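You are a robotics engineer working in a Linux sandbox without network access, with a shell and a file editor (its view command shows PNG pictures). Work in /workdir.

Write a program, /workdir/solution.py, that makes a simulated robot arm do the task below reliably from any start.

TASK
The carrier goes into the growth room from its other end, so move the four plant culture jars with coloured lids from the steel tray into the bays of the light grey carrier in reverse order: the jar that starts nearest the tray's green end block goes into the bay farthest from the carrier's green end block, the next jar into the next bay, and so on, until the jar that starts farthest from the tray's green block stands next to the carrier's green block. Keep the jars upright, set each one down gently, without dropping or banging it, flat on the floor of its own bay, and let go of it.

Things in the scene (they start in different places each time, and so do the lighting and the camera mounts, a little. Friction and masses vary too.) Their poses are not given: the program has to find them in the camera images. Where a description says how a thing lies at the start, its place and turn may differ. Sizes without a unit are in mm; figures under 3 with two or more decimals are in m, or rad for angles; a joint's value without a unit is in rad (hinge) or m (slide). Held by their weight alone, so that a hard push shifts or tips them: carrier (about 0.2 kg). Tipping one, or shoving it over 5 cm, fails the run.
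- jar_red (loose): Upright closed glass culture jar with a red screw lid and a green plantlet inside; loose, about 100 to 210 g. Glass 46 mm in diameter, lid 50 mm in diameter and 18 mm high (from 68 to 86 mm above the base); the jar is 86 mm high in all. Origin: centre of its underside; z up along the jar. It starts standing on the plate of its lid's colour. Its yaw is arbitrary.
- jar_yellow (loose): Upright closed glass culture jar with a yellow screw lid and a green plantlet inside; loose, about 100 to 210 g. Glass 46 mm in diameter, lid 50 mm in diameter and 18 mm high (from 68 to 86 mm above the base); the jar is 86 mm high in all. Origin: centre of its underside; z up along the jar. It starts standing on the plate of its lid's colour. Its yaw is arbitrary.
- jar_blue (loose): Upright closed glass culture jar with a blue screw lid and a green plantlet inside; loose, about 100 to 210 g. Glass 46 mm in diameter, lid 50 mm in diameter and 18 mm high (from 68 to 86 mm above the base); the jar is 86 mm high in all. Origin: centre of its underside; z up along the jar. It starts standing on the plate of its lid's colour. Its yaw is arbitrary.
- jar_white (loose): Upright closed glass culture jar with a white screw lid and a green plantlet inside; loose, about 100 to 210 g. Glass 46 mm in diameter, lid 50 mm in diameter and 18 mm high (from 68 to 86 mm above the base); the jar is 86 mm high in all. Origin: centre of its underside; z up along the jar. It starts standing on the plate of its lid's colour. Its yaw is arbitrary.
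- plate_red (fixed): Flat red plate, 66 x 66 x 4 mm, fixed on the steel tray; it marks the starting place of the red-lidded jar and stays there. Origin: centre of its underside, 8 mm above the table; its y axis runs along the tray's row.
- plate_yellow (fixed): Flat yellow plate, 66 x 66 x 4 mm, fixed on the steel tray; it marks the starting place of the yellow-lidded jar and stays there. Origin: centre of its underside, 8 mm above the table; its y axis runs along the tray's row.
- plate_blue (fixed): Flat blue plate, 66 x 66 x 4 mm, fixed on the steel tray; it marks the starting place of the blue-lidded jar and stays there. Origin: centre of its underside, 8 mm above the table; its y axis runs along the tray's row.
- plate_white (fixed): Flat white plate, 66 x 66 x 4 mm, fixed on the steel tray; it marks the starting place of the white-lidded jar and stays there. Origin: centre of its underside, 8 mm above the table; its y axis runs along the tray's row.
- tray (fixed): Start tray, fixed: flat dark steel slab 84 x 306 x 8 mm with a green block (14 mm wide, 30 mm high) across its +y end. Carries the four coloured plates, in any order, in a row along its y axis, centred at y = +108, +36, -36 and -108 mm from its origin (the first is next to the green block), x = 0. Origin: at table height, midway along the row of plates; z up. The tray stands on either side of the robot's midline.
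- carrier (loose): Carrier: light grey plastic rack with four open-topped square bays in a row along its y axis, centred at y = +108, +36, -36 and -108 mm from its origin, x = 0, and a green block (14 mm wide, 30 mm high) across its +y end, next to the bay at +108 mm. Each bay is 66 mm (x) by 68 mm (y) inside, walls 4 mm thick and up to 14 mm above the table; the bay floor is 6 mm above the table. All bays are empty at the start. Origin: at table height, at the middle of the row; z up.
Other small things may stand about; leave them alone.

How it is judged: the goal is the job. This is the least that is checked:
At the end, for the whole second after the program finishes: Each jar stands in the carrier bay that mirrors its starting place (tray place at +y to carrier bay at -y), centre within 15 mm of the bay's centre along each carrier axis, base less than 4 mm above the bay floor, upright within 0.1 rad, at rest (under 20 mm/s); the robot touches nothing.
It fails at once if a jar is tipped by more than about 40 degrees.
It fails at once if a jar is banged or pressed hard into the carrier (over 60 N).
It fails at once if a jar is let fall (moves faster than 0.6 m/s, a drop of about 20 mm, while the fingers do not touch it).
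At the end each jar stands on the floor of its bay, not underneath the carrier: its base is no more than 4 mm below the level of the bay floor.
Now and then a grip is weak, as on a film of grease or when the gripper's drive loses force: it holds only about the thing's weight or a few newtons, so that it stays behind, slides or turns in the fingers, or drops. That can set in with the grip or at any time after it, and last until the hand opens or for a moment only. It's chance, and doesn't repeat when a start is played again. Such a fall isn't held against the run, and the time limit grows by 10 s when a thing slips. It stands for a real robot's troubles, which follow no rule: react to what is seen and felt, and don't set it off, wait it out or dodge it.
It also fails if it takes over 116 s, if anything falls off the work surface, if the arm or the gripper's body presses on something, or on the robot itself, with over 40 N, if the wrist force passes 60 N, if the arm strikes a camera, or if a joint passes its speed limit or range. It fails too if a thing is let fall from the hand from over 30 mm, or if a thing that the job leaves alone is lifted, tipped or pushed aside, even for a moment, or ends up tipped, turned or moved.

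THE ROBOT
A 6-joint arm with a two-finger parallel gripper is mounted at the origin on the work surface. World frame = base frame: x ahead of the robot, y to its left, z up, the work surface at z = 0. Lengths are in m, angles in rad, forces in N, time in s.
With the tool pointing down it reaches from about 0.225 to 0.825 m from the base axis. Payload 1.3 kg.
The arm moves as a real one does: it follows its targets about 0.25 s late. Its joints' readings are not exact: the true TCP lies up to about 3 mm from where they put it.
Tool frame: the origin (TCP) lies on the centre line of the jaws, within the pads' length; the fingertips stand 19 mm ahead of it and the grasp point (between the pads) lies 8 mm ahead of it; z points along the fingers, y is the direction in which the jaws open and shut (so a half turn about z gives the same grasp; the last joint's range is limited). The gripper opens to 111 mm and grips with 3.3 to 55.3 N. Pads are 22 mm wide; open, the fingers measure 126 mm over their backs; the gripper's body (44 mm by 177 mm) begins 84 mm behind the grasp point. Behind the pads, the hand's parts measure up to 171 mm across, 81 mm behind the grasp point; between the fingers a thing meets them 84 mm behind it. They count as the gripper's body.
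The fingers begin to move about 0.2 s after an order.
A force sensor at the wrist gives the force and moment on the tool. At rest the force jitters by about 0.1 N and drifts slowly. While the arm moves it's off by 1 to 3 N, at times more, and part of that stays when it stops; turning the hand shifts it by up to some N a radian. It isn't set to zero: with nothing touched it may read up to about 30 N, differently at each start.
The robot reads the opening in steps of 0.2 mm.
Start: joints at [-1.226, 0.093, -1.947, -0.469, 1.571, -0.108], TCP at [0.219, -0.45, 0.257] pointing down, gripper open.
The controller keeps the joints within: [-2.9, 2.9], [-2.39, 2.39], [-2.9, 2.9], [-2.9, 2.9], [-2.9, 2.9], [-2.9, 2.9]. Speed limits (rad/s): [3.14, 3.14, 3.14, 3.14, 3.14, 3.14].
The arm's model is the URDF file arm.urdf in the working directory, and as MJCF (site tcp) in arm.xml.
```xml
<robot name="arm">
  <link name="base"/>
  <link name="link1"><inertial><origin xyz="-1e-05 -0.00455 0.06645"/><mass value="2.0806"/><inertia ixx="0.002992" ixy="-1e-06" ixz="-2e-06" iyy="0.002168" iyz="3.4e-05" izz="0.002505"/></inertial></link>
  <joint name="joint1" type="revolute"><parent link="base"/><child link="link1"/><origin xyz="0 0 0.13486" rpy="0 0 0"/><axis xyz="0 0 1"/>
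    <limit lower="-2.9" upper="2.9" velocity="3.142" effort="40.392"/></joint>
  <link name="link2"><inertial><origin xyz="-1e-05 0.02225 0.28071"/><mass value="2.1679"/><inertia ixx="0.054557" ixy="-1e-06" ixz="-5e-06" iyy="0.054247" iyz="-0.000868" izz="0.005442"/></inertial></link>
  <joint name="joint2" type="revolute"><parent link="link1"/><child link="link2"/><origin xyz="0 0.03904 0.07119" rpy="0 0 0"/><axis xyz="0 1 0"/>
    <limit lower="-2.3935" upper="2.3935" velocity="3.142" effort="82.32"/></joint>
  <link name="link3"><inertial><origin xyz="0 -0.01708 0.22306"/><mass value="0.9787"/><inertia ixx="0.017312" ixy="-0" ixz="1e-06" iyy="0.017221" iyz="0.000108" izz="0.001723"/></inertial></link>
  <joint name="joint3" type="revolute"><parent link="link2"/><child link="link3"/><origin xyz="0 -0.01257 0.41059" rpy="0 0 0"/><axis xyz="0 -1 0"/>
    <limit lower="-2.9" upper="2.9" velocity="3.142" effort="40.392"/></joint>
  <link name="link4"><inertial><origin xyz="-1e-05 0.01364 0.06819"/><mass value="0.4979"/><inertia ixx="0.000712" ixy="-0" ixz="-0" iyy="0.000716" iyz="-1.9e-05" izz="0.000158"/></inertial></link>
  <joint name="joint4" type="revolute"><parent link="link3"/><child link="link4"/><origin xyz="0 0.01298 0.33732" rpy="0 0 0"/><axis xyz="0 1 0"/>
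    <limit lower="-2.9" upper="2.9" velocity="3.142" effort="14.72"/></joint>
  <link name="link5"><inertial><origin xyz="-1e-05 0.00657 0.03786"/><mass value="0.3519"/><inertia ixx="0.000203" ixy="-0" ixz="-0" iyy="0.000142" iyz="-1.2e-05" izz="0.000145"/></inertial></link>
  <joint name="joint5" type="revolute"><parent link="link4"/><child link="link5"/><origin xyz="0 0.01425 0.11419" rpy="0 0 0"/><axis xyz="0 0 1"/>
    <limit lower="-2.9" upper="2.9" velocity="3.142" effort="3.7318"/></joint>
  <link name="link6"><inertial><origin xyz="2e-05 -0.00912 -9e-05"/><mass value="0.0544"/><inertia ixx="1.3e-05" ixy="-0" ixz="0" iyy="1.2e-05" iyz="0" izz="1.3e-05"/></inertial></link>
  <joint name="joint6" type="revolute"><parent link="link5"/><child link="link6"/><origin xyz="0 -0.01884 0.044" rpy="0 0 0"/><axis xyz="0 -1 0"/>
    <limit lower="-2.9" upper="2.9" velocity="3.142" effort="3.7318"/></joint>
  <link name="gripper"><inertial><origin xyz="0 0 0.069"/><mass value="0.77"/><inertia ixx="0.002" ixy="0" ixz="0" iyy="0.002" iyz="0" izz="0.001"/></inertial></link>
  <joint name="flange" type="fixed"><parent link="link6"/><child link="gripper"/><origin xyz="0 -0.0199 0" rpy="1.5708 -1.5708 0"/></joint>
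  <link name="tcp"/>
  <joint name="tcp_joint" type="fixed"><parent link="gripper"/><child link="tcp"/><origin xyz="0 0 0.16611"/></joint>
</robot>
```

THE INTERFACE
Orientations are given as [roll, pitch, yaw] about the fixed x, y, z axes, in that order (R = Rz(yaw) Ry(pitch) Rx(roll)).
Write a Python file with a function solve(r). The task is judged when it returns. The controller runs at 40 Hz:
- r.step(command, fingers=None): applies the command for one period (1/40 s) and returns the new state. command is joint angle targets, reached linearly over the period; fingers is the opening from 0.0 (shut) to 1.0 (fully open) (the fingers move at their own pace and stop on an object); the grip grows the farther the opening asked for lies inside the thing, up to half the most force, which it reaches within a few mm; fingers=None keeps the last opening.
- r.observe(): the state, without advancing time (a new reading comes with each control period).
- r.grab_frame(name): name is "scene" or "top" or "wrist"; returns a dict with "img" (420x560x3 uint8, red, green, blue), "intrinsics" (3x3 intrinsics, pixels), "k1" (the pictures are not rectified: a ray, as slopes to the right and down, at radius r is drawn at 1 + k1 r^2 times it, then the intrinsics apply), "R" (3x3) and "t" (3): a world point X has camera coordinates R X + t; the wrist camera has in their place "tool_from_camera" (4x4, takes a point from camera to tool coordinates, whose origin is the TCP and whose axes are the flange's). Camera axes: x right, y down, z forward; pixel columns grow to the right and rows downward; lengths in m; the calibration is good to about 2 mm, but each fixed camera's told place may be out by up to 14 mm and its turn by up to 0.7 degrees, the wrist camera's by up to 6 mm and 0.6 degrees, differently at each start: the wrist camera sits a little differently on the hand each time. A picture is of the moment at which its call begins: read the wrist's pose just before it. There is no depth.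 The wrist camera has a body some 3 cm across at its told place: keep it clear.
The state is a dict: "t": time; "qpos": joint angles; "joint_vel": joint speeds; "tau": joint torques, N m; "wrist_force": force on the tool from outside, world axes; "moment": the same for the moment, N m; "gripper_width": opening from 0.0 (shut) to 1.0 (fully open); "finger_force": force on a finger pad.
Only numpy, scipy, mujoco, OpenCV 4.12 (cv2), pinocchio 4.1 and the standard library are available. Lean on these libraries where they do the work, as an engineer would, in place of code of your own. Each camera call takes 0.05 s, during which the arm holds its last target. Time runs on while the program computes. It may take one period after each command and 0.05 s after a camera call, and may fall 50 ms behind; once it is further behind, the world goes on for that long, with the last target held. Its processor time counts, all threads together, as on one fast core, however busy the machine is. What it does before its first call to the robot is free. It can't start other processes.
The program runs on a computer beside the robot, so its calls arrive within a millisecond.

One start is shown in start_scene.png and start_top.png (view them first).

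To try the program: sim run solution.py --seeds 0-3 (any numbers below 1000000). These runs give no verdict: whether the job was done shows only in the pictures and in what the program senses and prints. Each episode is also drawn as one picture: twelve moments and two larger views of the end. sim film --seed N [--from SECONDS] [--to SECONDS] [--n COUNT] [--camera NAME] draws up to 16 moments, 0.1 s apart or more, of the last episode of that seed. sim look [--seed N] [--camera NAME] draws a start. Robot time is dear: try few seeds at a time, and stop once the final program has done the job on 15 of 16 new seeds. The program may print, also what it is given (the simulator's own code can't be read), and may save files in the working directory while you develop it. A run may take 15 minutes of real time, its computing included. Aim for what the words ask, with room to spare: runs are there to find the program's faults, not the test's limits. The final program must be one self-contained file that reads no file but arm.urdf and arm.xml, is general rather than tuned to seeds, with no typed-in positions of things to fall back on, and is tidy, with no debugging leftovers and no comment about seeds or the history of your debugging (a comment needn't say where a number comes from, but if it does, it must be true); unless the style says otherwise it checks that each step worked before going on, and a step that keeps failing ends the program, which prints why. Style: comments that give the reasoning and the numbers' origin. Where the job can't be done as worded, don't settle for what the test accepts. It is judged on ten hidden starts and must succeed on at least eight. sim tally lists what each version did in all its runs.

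```bash
cd /workdir; ls -la; cat arm.xml; sim --help; nproc
```

View /workdir/start_scene.png

View /workdir/start_top.png

```text
total 628
drwxr-xr-x  3 agent agent   4096 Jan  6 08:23 .
drwxr-xr-x 23 root  root    4096 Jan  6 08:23 ..
-rw-r--r--  1 agent agent   3042 Jan  1  1970 arm.urdf
-rw-r--r--  1 agent agent   2086 Jan  1  1970 arm.xml
drwxr-xr-x  2 agent agent   4096 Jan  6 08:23 pics
-rw-r--r--  1 agent agent 292761 Jan  1  1970 start_scene.png
-rw-r--r--  1 agent agent 323988 Jan  1  1970 start_top.png
<mujoco model="arm">
  <compiler angle="radian" eulerseq="XYZ"/>
  <worldbody>
    <body name="link1" pos="0 0 0.13486" euler="0 0 0">
      <joint name="joint1" axis="0 0 1" range="-2.9 2.9" armature="0.194"/>
      <inertial pos="-1e-05 -0.00455 0.06645" mass="2.0806" fullinertia="0.002992 0.002168 0.002505 -1e-06 -2e-06 3.4e-05"/>
      <body name="link2" pos="0 0.03904 0.07119" euler="0 0 0">
        <joint name="joint2" axis="0 1 0" range="-2.3935 2.3935" armature="0.366"/>
        <inertial pos="-1e-05 0.02225 0.28071" mass="2.1679" fullinertia="0.054557 0.054247 0.005442 -1e-06 -5e-06 -0.000868"/>
        <body name="link3" pos="0 -0.01257 0.41059" euler="0 0 0">
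          <joint name="joint3" axis="0 -1 0" range="-2.9 2.9" armature="0.109"/>
          <inertial pos="0 -0.01708 0.22306" mass="0.9787" fullinertia="0.017312 0.017221 0.001723 -0 1e-06 0.000108"/>
          <body name="link4" pos="0 0.01298 0.33732" euler="0 0 0">
            <joint name="joint4" axis="0 1 0" range="-2.9 2.9" armature="0.0262"/>
            <inertial pos="-1e-05 0.01364 0.06819" mass="0.4979" fullinertia="0.000712 0.000716 0.000158 -0 -0 -1.9e-05"/>
            <body name="link5" pos="0 0.01425 0.11419" euler="0 0 0">
              <joint name="joint5" axis="0 0 1" range="-2.9 2.9" armature="0.00687"/>
              <inertial pos="-1e-05 0.00657 0.03786" mass="0.3519" fullinertia="0.000203 0.000142 0.000145 -0 -0 -1.2e-05"/>
              <body name="link6" pos="0 -0.01884 0.044" euler="0 0 0">
                <joint name="joint6" axis="0 -1 0" range="-2.9 2.9" armature="0.00334"/>
                <inertial pos="2e-05 -0.00912 -9e-05" mass="0.0544" fullinertia="1.3e-05 1.2e-05 1.3e-05 -0 0 0"/>
                <body name="gripper" pos="0 -0.0199 0" euler="1.5708 -1.5708 0">
                  <inertial pos="0 0 0.069" mass="0.77" diaginertia="0.002 0.002 0.001"/>
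                  <site name="tcp" pos="0 0 0.16611"/>
                </body>
              </body>
            </body>
          </body>
        </body>
      </body>
    </body>
  </worldbody>
</mujoco>usage: sim [-h] {run,look,film,tally} ...

positional arguments:
  {run,look,film,tally}

options:
  -h, --help            show this help message and exit
4
```

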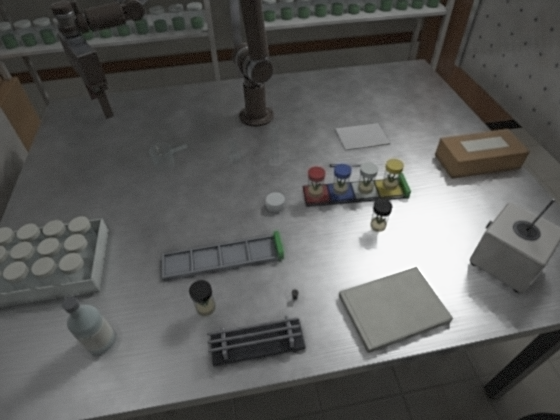

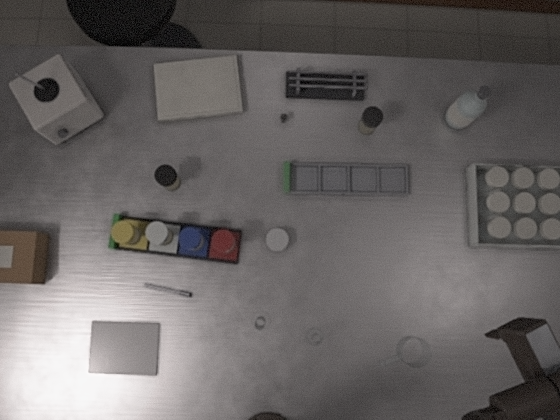

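```bash
cd /workdir; for c in run look film tally; do sim $c --help; done; for s in 1 2 3 4 5 6; do sim look --seed $s --camera top; done; sim look --seed 1 --camera wrist; ls pics
```

```text
usage: sim run [-h] [--seeds SEEDS] [--film] program

positional arguments:
  program

options:
  -h, --help     show this help message and exit
  --seeds SEEDS
  --film
usage: sim look [-h] [--seed SEED] [--camera CAMERA]

options:
  -h, --help       show this help message and exit
  --seed SEED
  --camera CAMERA
usage: sim film [-h] [--seed SEED] [--from START] [--to STOP] [--n N]
                [--camera CAMERA]

options:
  -h, --help       show this help message and exit
  --seed SEED
  --from START
  --to STOP
  --n N
  --camera CAMERA
usage: sim tally [-h] [program]

positional arguments:
  program

options:
  -h, --help  show this help message and exit
picture: /workdir/pics/look_1.png
picture: /workdir/pics/look_2.png
picture: /workdir/pics/look_3.png
picture: /workdir/pics/look_4.png
picture: /workdir/pics/look_5.png
picture: /workdir/pics/look_6.png
picture: /workdir/pics/look_7.png
look_1.png
look_2.png
look_3.png
look_4.png
look_5.png
look_6.png
look_7.png
```

```bash
cd /workdir; python3 -c "
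import cv2,numpy as np
I=[cv2.imread(f'pics/look_{i}.png') for i in range(1,8)]
print([i.shape for i in I])
cv2.imwrite('m.png',np.vstack([np.hstack(I[0:3]),np.hstack(I[3:6])]))"
```

View /workdir/m.png

View /workdir/pics/look_7.png

```text
[(420, 560, 3), (420, 560, 3), (420, 560, 3), (420, 560, 3), (420, 560, 3), (420, 560, 3), (420, 560, 3)]
```

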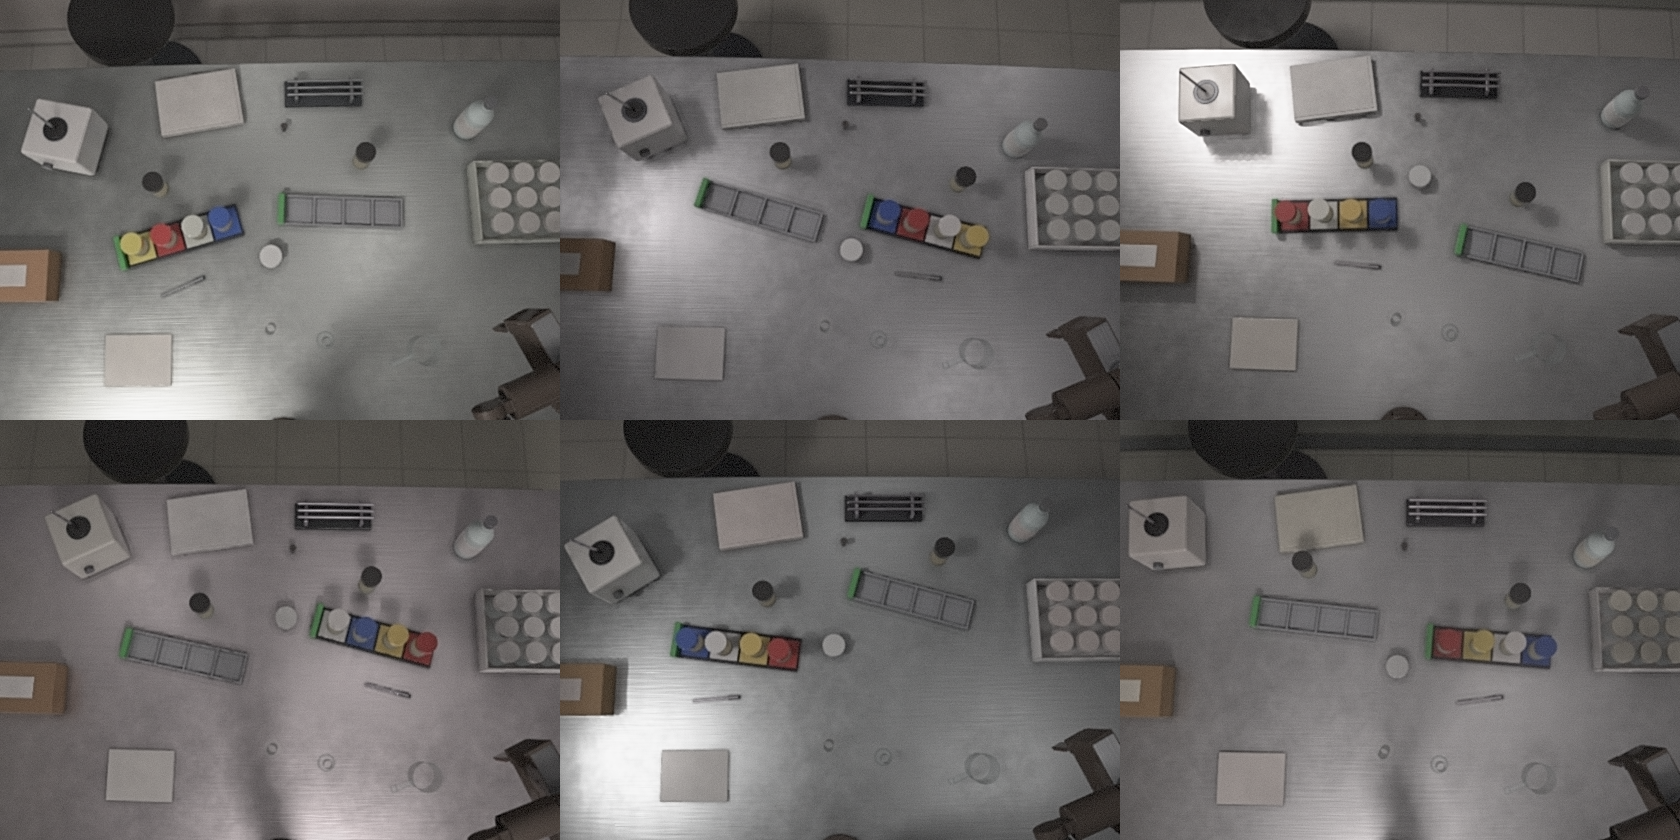

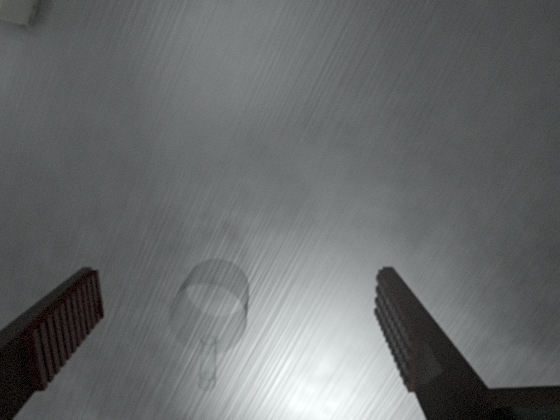

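```bash
cd /workdir; mkdir -p data; cat > probe.py <<'E'
import numpy as np, pickle, time
def solve(r):
    np.set_printoptions(precision=4,suppress=True)
    s=r.observe(); print(s)
    out={}
    for n in ['top','scene','wrist']:
        f=r.grab_frame(n); out[n]=f
        print(n,{k:v for k,v in f.items() if k!='img'})
    print([a for a in dir(r) if not a.startswith('_')])
    pickle.dump(out,open('data/p_%d.pkl'%int(time.time()*1000),'wb'))
E
sim run probe.py --seeds 1; ls data pics
```

```text
seed 1: ran (1.45 s)
  peaks (forces smoothed over 0.04 s; joint_speed as a share of its limit): {'wrist_N': 0.05, 'joint_speed': 0.0}
  printed:
    {'t': 0.0, 'qpos': array([-1.2261,  0.0928, -1.9476, -0.4594,  1.5716, -0.1076]), 'joint_vel': array([-0.0014, -0.0001,  0.0006,  0.    , -0.0006,  0.0016]), 'tau': array([  0.0317, -16.442 ,  12.0469,  -1.6525,   0.0289,   0.0284]), 'wrist_force': array([  2.3146, -14.5664,  -6.632 ]), 'moment': array([0.0408, 0.013 , 0.0006]), 'finger_force': 0.0, 'gripper_width': 1.0005939524838015}
    top {'intrinsics': array([[487.4932,   0.    , 283.1315],
           [  0.    , 487.4932, 213.1577],
           [  0.    ,   0.    ,   1.    ]]), 'k1': -0.06030870598772054, 'R': array([[-0.0196, -0.9998, -0.0096],
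           [-0.9841,  0.021 , -0.1763],
           [ 0.1764,  0.006 , -0.9843]]), 't': array([0.0175, 0.5274, 1.109 ])}
    scene {'intrinsics': array([[390.7604,   0.    , 281.2399],
           [  0.    , 390.7604, 209.3176],
           [  0.    ,   0.    ,   1.    ]]), 'k1': -0.03535902945333967, 'R': array([[ 0.1911,  0.9815,  0.0109],
           [ 0.7268, -0.134 , -0.6736],
           [-0.6597,  0.1366, -0.739 ]]), 't': array([-0.1081, -0.3669,  1.4326])}
    wrist {'intrinsics': array([[440.857 ,   0.    , 283.4234],
           [  0.    , 440.857 , 215.0514],
           [  0.    ,   0.    ,   1.    ]]), 'k1': -0.07404230256670061, 'tool_from_camera': array([[ 0.0011, -0.9654, -0.2606,  0.0739],
           [ 1.    ,  0.001 ,  0.0006,  0.0144],
           [-0.0003, -0.2606,  0.9654, -0.1465],
           [ 0.    ,  0.    ,  0.    ,  1.    ]])}
    ['MotionError', 'grab_frame', 'observe', 'step']
1 run
data:
p_1799223910814.pkl

pics:
look_1.png
look_2.png
look_3.png
look_4.png
look_5.png
look_6.png
look_7.png
```

```bash
cd /workdir; cat > k.py <<'E'
import numpy as np, mujoco, cv2, pickle, glob
from scipy.spatial.transform import Rotation as Rot
np.set_printoptions(precision=4,suppress=True)
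m=mujoco.MjModel.from_xml_path('arm.xml'); d=mujoco.MjData(m)
def fk(q):
    d.qpos[:]=q; mujoco.mj_kinematics(m,d); mujoco.mj_comPos(m,d)
    return d.site_xpos[0].copy(), d.site_xmat[0].reshape(3,3).copy()
def down(yaw): return Rot.from_euler('xyz',[np.pi,0,yaw]).as_matrix()
def ik(p,R,q):
    q=np.array(q,float); J=np.zeros((6,6))
    for _ in range(50):
        p0,R0=fk(q); e=np.r_[p-p0,Rot.from_matrix(R@R0.T).as_rotvec()]
        if np.abs(e).max()<1e-6: break
        mujoco.mj_jacSite(m,d,J[:3],J[3:],0)
        dq=np.linalg.solve(J,e); q+=dq*min(1,0.3/np.abs(dq).max())
    return q
if __name__=='__main__':
    q=[-1.226, 0.093, -1.947, -0.469, 1.571, -0.108]
    p,R=fk(q); print(p,R,Rot.from_matrix(R).as_euler('xyz'))
    for y in (-.35,0,.35):
      for yaw in (-1.57,-.5,0,.5,1.57):
        print(y,yaw,ik(np.array([.5,y,.1]),down(yaw),q))
    for i in range(1,7):
        I=cv2.imread(f'pics/look_{i}.png'); I=cv2.GaussianBlur(I,(0,0),1).astype(float)
        g=(I[...,1]-np.maximum(I[...,0],I[...,2]))/(I[...,1]+10)
        n,l,st,c=cv2.connectedComponentsWithStats((g>.15).astype(np.uint8))
        print(i,[(st[k,4],c[k].round(),g[l==k].max().round(2)) for k in range(1,n)])
E
python3 k.py
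```

```text
[ 0.2186 -0.4497  0.2575] [[ 0.4375 -0.8992  0.0001]
 [-0.8992 -0.4375  0.0003]
 [-0.0002 -0.0002 -1.    ]] [-3.1414  0.0002 -1.118 ]
-0.35 -1.57 [-0.6988  0.5672 -1.8274 -0.8238  1.5708  0.8712]
-0.35 -0.5 [-0.6988  0.5672 -1.8274 -0.8238  1.5708 -0.1988]
-0.35 0 [-0.6988  0.5672 -1.8274 -0.8238  1.5708 -0.6988]
-0.35 0.5 [-0.6988  0.5672 -1.8274 -0.8238  1.5708 -1.1988]
-0.35 1.57 [-0.6988  0.5672 -1.8274 -0.8238  1.5708 -2.2688]
0 -1.57 [-0.1076  0.3837 -2.1767 -0.9896  1.5708  1.4624]
0 -0.5 [-0.1076  0.3837 -2.1767 -0.9896  1.5708  0.3924]
0 0 [-0.1076  0.3837 -2.1767 -0.9896  1.5708 -0.1076]
0 0.5 [-0.1076  0.3837 -2.1767 -0.9896  1.5708 -0.6076]
0 1.57 [-0.1076  0.3837 -2.1767 -0.9896  1.5708 -1.6776]
0.35 -1.57 [ 0.5226  0.5672 -1.8274 -0.8238  1.5708  2.0926]
0.35 -0.5 [ 0.5226  0.5672 -1.8274 -0.8238  1.5708  1.0226]
0.35 0 [ 0.5226  0.5672 -1.8274 -0.8238  1.5708  0.5226]
0.35 0.5 [ 0.5226  0.5672 -1.8274 -0.8238  1.5708  0.0226]
0.35 1.57 [ 0.5226  0.5672 -1.8274 -0.8238  1.5708 -1.0474]
1 [(np.int32(230), array([281., 208.]), np.float64(0.29)), (np.int32(254), array([120., 254.]), np.float64(0.32))]
2 [(np.int32(198), array([142., 193.]), np.float64(0.28)), (np.int32(247), array([307., 211.]), np.float64(0.3))]
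3 [(np.int32(12), array([154., 202.]), np.float64(0.2)), (np.int32(85), array([155., 226.]), np.float64(0.27)), (np.int32(243), array([341., 239.]), np.float64(0.31))]
4 [(np.int32(243), array([317., 200.]), np.float64(0.28)), (np.int32(231), array([126., 222.]), np.float64(0.31))]
5 [(np.int32(230), array([294., 163.]), np.float64(0.29)), (np.int32(40), array([117., 206.]), np.float64(0.26)), (np.int32(76), array([114., 230.]), np.float64(0.28))]
6 [(np.int32(218), array([135., 191.]), np.float64(0.29)), (np.int32(173), array([309., 220.]), np.float64(0.24))]
```

```bash
cd /workdir; cat > probe.py <<'E'
import numpy as np, pickle, time, mujoco, cv2
from scipy.spatial.transform import Rotation as Rot
E
sed -n '3,16p' k.py >> probe.py; cat >> probe.py <<'E'
def back(f,uv,z):
    K=f['intrinsics']; n=cv2.undistortPoints(np.array(uv,float).reshape(-1,1,2),K,np.array([f['k1'],0,0,0])).reshape(-1,2)
    D=np.c_[n,np.ones(len(n))]@f['R']; c=-f['R'].T@f['t']
    return c+D*((z-c[2])/D[:,2])[:,None]
def solve(r):
    s=r.observe(); out={'top':r.grab_frame('top'),'scene':r.grab_frame('scene'),'w':[],'log':[]}
    f=out['top']
    I=cv2.GaussianBlur(f['img'],(0,0),1).astype(float)
    g=(I[...,1]-np.maximum(I[...,0],I[...,2]))/(I[...,1]+10)
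    mk=(g>.15).astype(np.uint8)
    n,l=cv2.connectedComponents(cv2.dilate(mk,np.ones((21,21))))
    racks=[]
    for k in range(1,n):
        v,u=np.nonzero((l==k)&(mk>0))
        if len(u)<50: continue
        P=back(f,np.c_[u,v],.025)[:,:2]; c=P.mean(0); a=np.linalg.svd(P-c,full_matrices=False)[2][0]; a*=np.sign(a[0])
        racks.append((c-.153*np.array([-a[1],a[0]]),np.arctan2(a[1],a[0])))
    racks.sort(key=lambda a:a[0][1]); print(racks); out['racks']=racks
    st={'q':s['qpos'].copy()}
    def step(q,fg=None):
        s=r.step(q,fg); st['q']=q; out['log'].append((q.copy(),s)); return s
    def go(p,yaw,T):
        p0,R0=fk(st['q']); y0=np.arctan2(R0[1,0],R0[0,0]); N=int(T*40)
        for i in range(1,N+1):
            u=i/N; u=u**3*(10-15*u+6*u*u)
            step(ik(p0+(p-p0)*u,down(y0+(yaw-y0)*u),st['q']))
        for i in range(24): s=step(st['q'])
        out['w'].append((s,r.grab_frame('wrist'))); print(s['t'],fk(s['qpos'])[0]-p,s['qpos']-st['q'],s['wrist_force'])
    for i,(c,a) in enumerate(racks):
        for dy in ([-1.57,0,1.57] if i==0 else [1.57,0,-1.57]):
            yaw=a+dy
            go(np.r_[c-0.0*np.array([np.cos(yaw),np.sin(yaw)]),.22],yaw,2.0)
    for w in (.7,.45,0.):
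        for i in range(50): s=step(st['q'],w)
        out['w'].append((s,r.grab_frame('wrist')))
    pickle.dump(out,open('data/s_%d.pkl'%int(time.time()*1000),'wb'))
E
rm data/*; sim run probe.py --seeds 2-3; ls data pics
```

```text
seed 2: ran (21.2 s)
  peaks (forces smoothed over 0.04 s; joint_speed as a share of its limit): {'wrist_N': 1.94, 'joint_speed': 0.46}
  printed:
    [(array([ 0.5202, -0.2208]), np.float64(-0.24840435941395594)), (array([0.5572, 0.1855]), np.float64(-0.2587143387519671))]
    2.7 [-0.0001 -0.0001  0.    ] [-0.0004 -0.0004 -0.0005 -0.0004  0.0006  0.0002] [ -1.1573  -6.2733 -22.036 ]
    5.35 [0.0001 0.0001 0.    ] [ 0.0004  0.     -0.     -0.0004 -0.0002 -0.0008] [ -0.4851  -4.9627 -22.0103]
    8.0 [ 0.      0.0002 -0.    ] [ 0.0004 -0.      0.      0.0001 -0.0002  0.0004] [ -1.8388  -4.5622 -22.0869]
    10.65 [ 0.0001 -0.0004 -0.    ] [-0.0008 -0.0001 -0.0003 -0.0001  0.0002 -0.0002] [ -1.6899  -4.6149 -22.2943]
    13.3 [-0.  0. -0.] [ 0.      0.     -0.     -0.      0.      0.0008] [ -0.739   -5.1109 -21.9298]
    15.95 [-0.  0. -0.] [ 0.      0.     -0.     -0.      0.     -0.0004] [ -1.1718  -6.0361 -21.8184]
seed 3: ran (21.2 s)
  peaks (forces smoothed over 0.04 s; joint_speed as a share of its limit): {'wrist_N': 1.95, 'joint_speed': 0.46}
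  printed:
    [(array([ 0.4321, -0.2877]), np.float64(-0.19662263219860018)), (array([0.5083, 0.1638]), np.float64(0.11067967951761824))]
    2.7 [-0.0001  0.0001 -0.0001] [-0.0003 -0.0002 -0.0003  0.0001  0.0005  0.0002] [ 7.149  -0.6087 -0.0563]
    5.35 [-0.0001 -0.0001 -0.    ] [-0.0003  0.     -0.      0.     -0.0001 -0.0008] [6.5049 0.2349 0.0916]
    8.0 [ 0.0001  0.0002 -0.    ] [ 0.0005  0.     -0.      0.     -0.0003  0.0004] [ 5.8816 -0.9082  0.2307]
    10.65 [ 0.     -0.0004 -0.    ] [-0.0008 -0.0002 -0.0004 -0.0002  0.0002 -0.0001] [ 5.5287 -1.1827 -0.0669]
    13.3 [-0.  0. -0.] [ 0.      0.     -0.     -0.      0.      0.0008] [ 6.1145 -0.0428  0.1492]
    15.95 [-0.  0. -0.] [ 0.      0.     -0.     -0.      0.     -0.0004] [ 7.6421 -0.5216  0.3083]
seed 2 drawn, picture: /workdir/pics/film_3_2.png
seed 3 drawn, picture: /workdir/pics/film_3_3.png
2 run
data:
s_1799223978398.pkl
s_1799223978665.pkl

pics:
film_3_2.png
film_3_3.png
look_1.png
look_2.png
look_3.png
look_4.png
look_5.png
look_6.png
look_7.png
```

```bash
cd /workdir; python3 -c "
import cv2,numpy as np,pickle,glob
for j,fn in enumerate(sorted(glob.glob('data/s_*'))):
  o=pickle.load(open(fn,'rb')); I=[f['img'][...,::-1] for s,f in o['w']]
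  print(o['w'][0][1]['tool_from_camera'],[s['gripper_width'] for s,f in o['w']])
  cv2.imwrite(f'm{j}.png',np.vstack([np.hstack(I[k:k+3]) for k in (0,3,6)]))"
```

View /workdir/m0.png

View /workdir/m1.png

View /workdir/pics/film_3_2.png

```text
[[ 1.09633084e-03 -9.65442230e-01 -2.60614847e-01  7.39426478e-02]
 [ 9.99999354e-01  9.80311830e-04  5.75161738e-04  1.44099386e-02]
 [-2.99801613e-04 -2.60615310e-01  9.65442681e-01 -1.46518458e-01]
 [ 0.00000000e+00  0.00000000e+00  0.00000000e+00  1.00000000e+00]] [1.0005939524838015, 1.0005939524838015, 1.0005939524838015, 1.0005939524838015, 1.0005939524838015, 1.0005939524838015, 0.6999460043196545, 0.4494060475161987, 0.004697624190064795]
[[ 1.09633084e-03 -9.65442230e-01 -2.60614847e-01  7.39411781e-02]
 [ 9.99999354e-01  9.80311830e-04  5.75161738e-04  1.44122838e-02]
 [-2.99801613e-04 -2.60615310e-01  9.65442681e-01 -1.46522953e-01]
 [ 0.00000000e+00  0.00000000e+00  0.00000000e+00  1.00000000e+00]] [1.0005939524838015, 1.0005939524838015, 1.0005939524838015, 1.0005939524838015, 1.0005939524838015, 1.0005939524838015, 0.6999460043196545, 0.4494060475161987, 0.004697624190064795]
```

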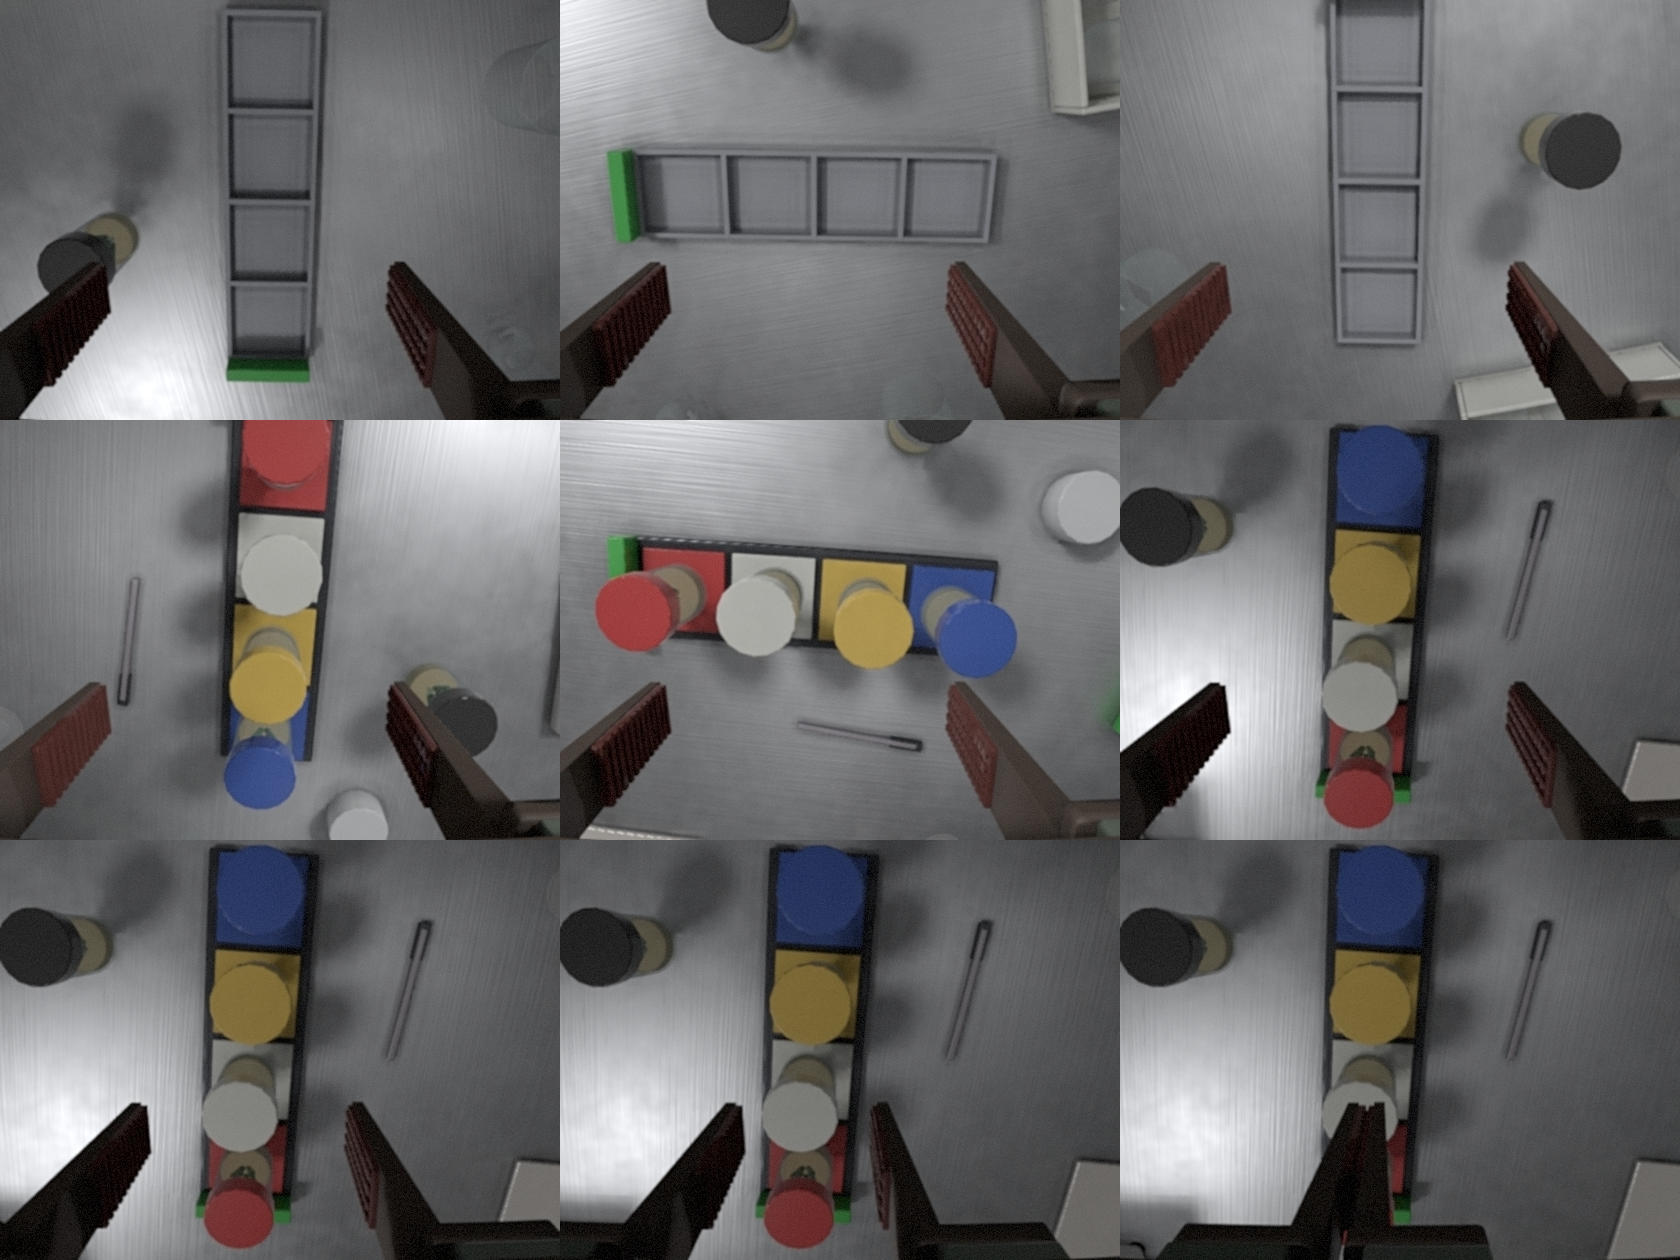

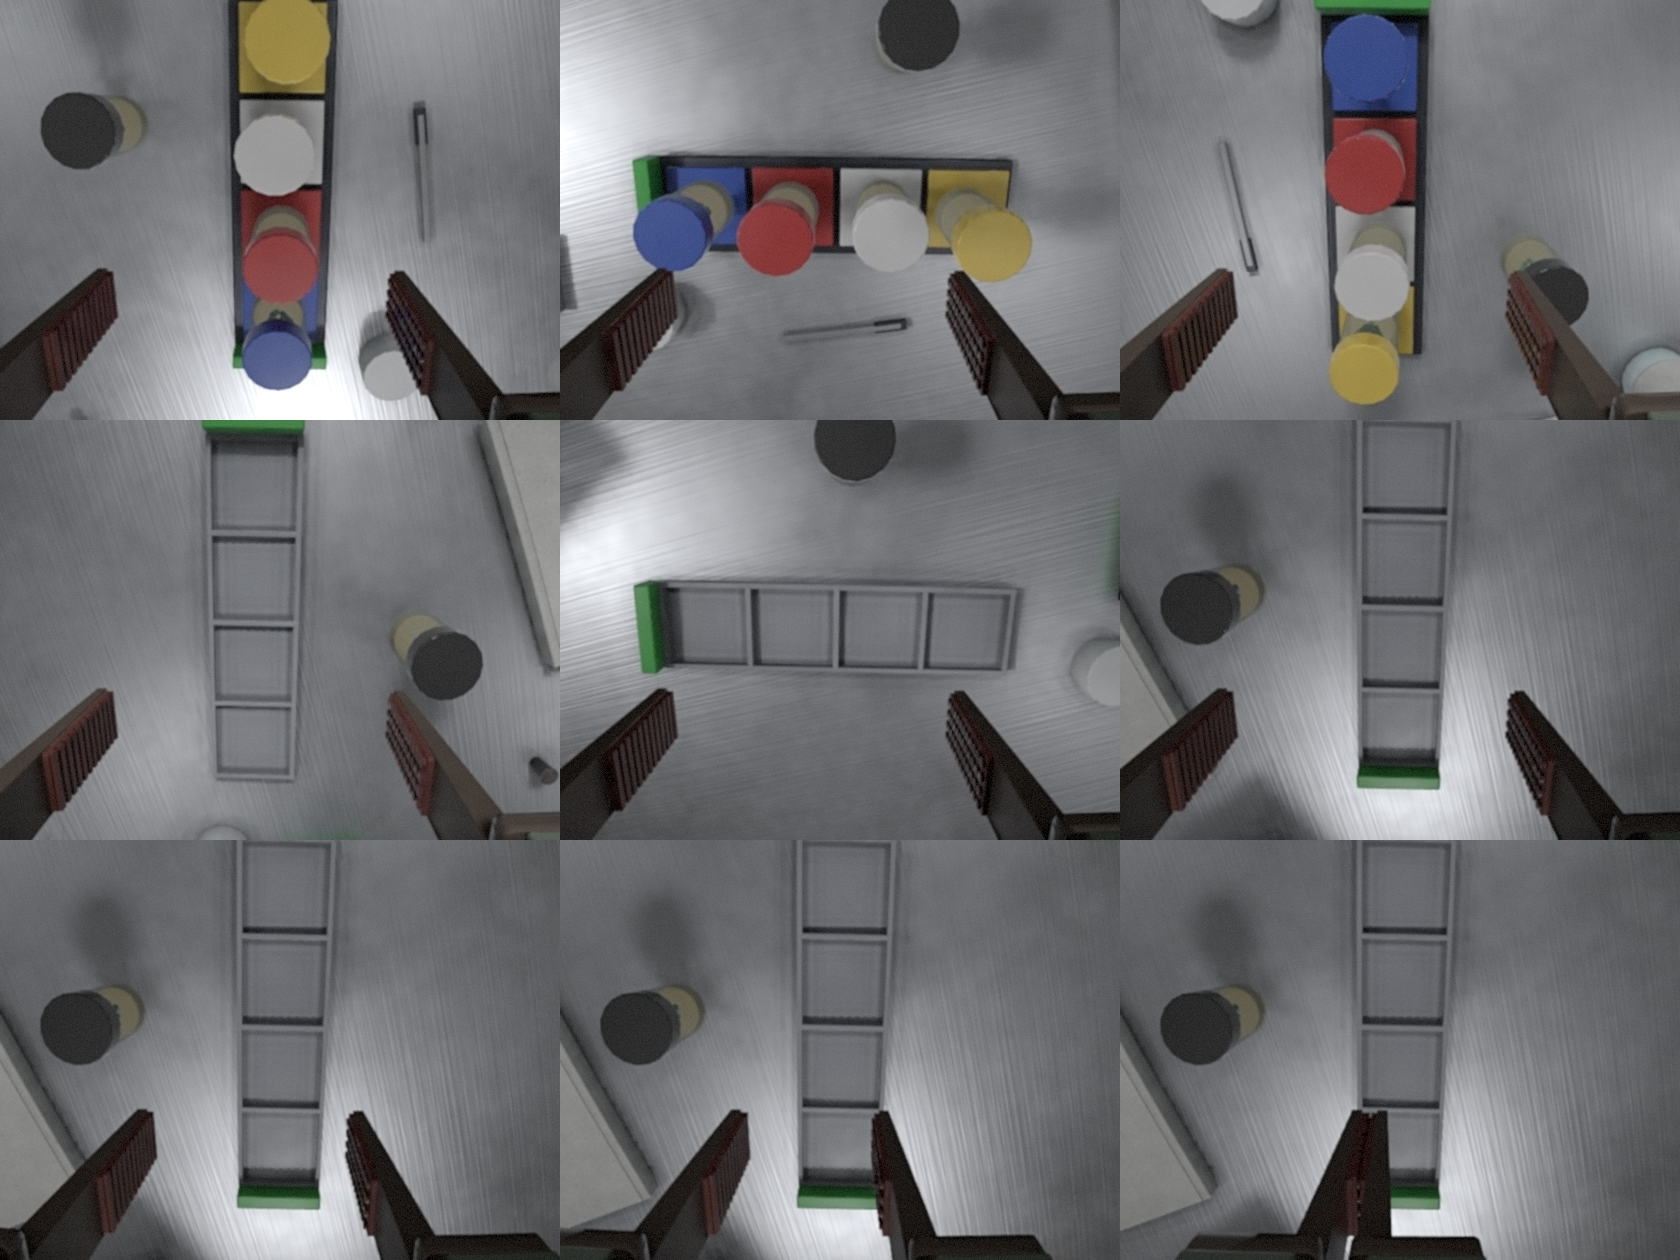

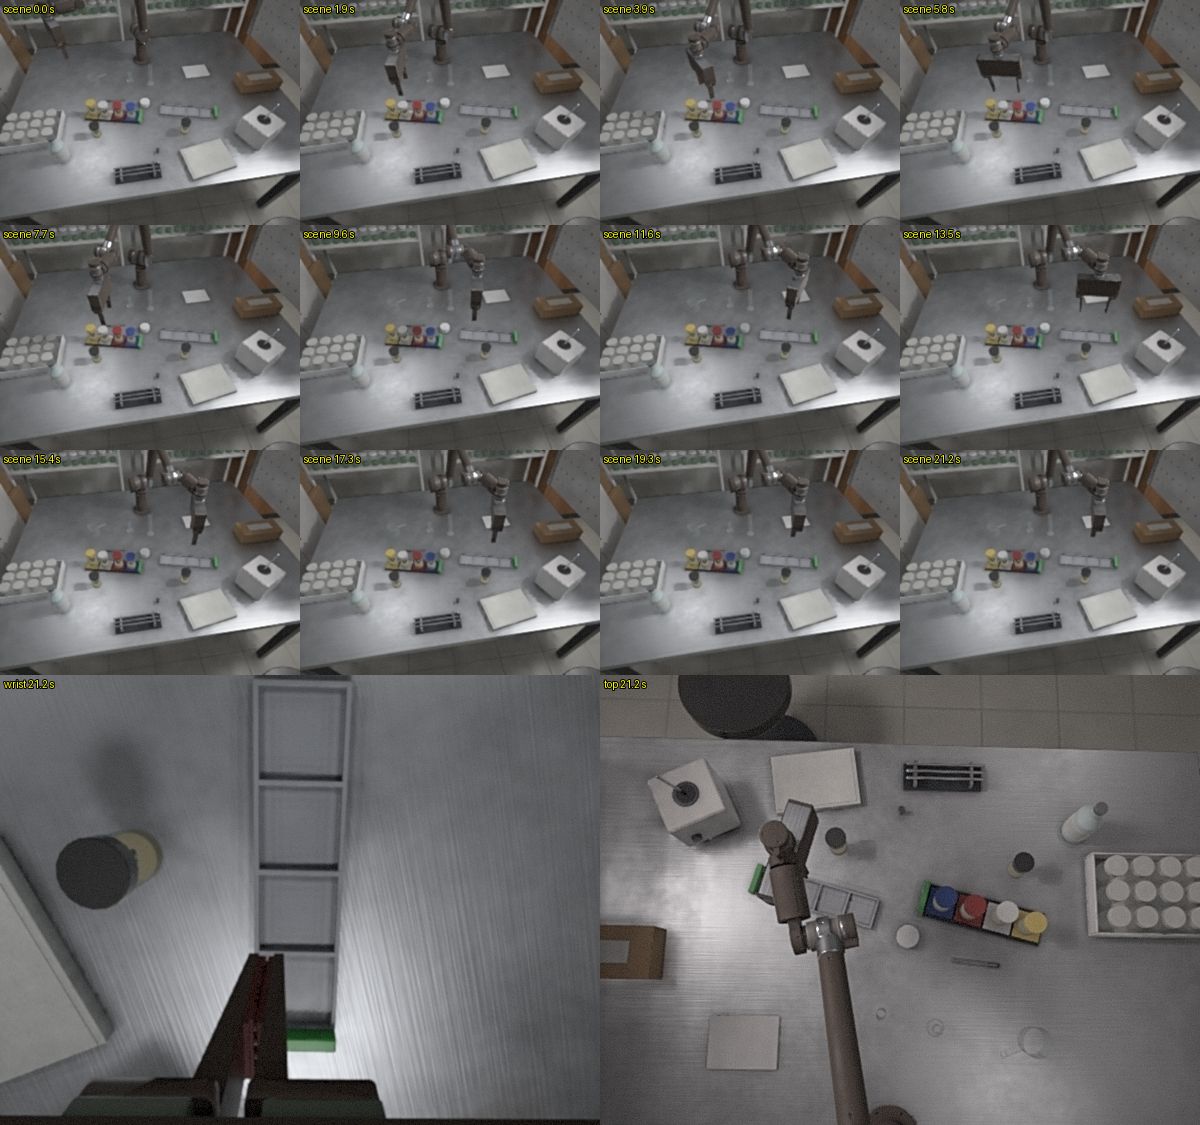

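```bash
cd /workdir; python3 -c "
import cv2,numpy as np,pickle,glob
fs=sorted(glob.glob('data/s_*'))
o=pickle.load(open(fs[1],'rb')); 
def g(I): return (255*(I/255.)**.55).astype(np.uint8)
a=g(o['w'][4][1]['img'][240:420,0:180,::-1]); b=g(o['w'][4][1]['img'][240:420,360:540,::-1]); c=g(o['w'][8][1]['img'][240:420,150:330,::-1])
cv2.imwrite('m.png',cv2.resize(np.hstack([a,b,c]),None,fx=3.5,fy=3.5,interpolation=cv2.INTER_CUBIC))
f=o['w'][4][1]; T=f['tool_from_camera']; K=f['intrinsics']
for y in (-.0555,.0555):
  for z in (.019,0,-.01,-.02,-.03,-.04):
    print(y,z,[cv2.projectPoints((np.linalg.inv(T)@[x,y,z,1])[None,:3],np.zeros(3),np.zeros(3),K,np.array([f['k1'],0,0,0]))[0].ravel().round() for x in (.011,-.011)])
"
```

View /workdir/m.png

```text
-0.0555 0.019 [array([110., 258.]), array([116., 308.])]
-0.0555 0 [array([ 91., 277.]), array([ 98., 331.])]
-0.0555 -0.01 [array([ 79., 288.]), array([ 87., 345.])]
-0.0555 -0.02 [array([ 65., 301.]), array([ 75., 361.])]
-0.0555 -0.03 [array([ 50., 316.]), array([ 61., 379.])]
-0.0555 -0.04 [array([ 33., 333.]), array([ 45., 399.])]
0.0555 0.019 [array([385., 259.]), array([382., 309.])]
0.0555 0 [array([397., 278.]), array([393., 332.])]
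0.0555 -0.01 [array([404., 289.]), array([399., 347.])]
0.0555 -0.02 [array([413., 303.]), array([407., 363.])]
0.0555 -0.03 [array([422., 318.]), array([415., 381.])]
0.0555 -0.04 [array([433., 335.]), array([425., 402.])]
```

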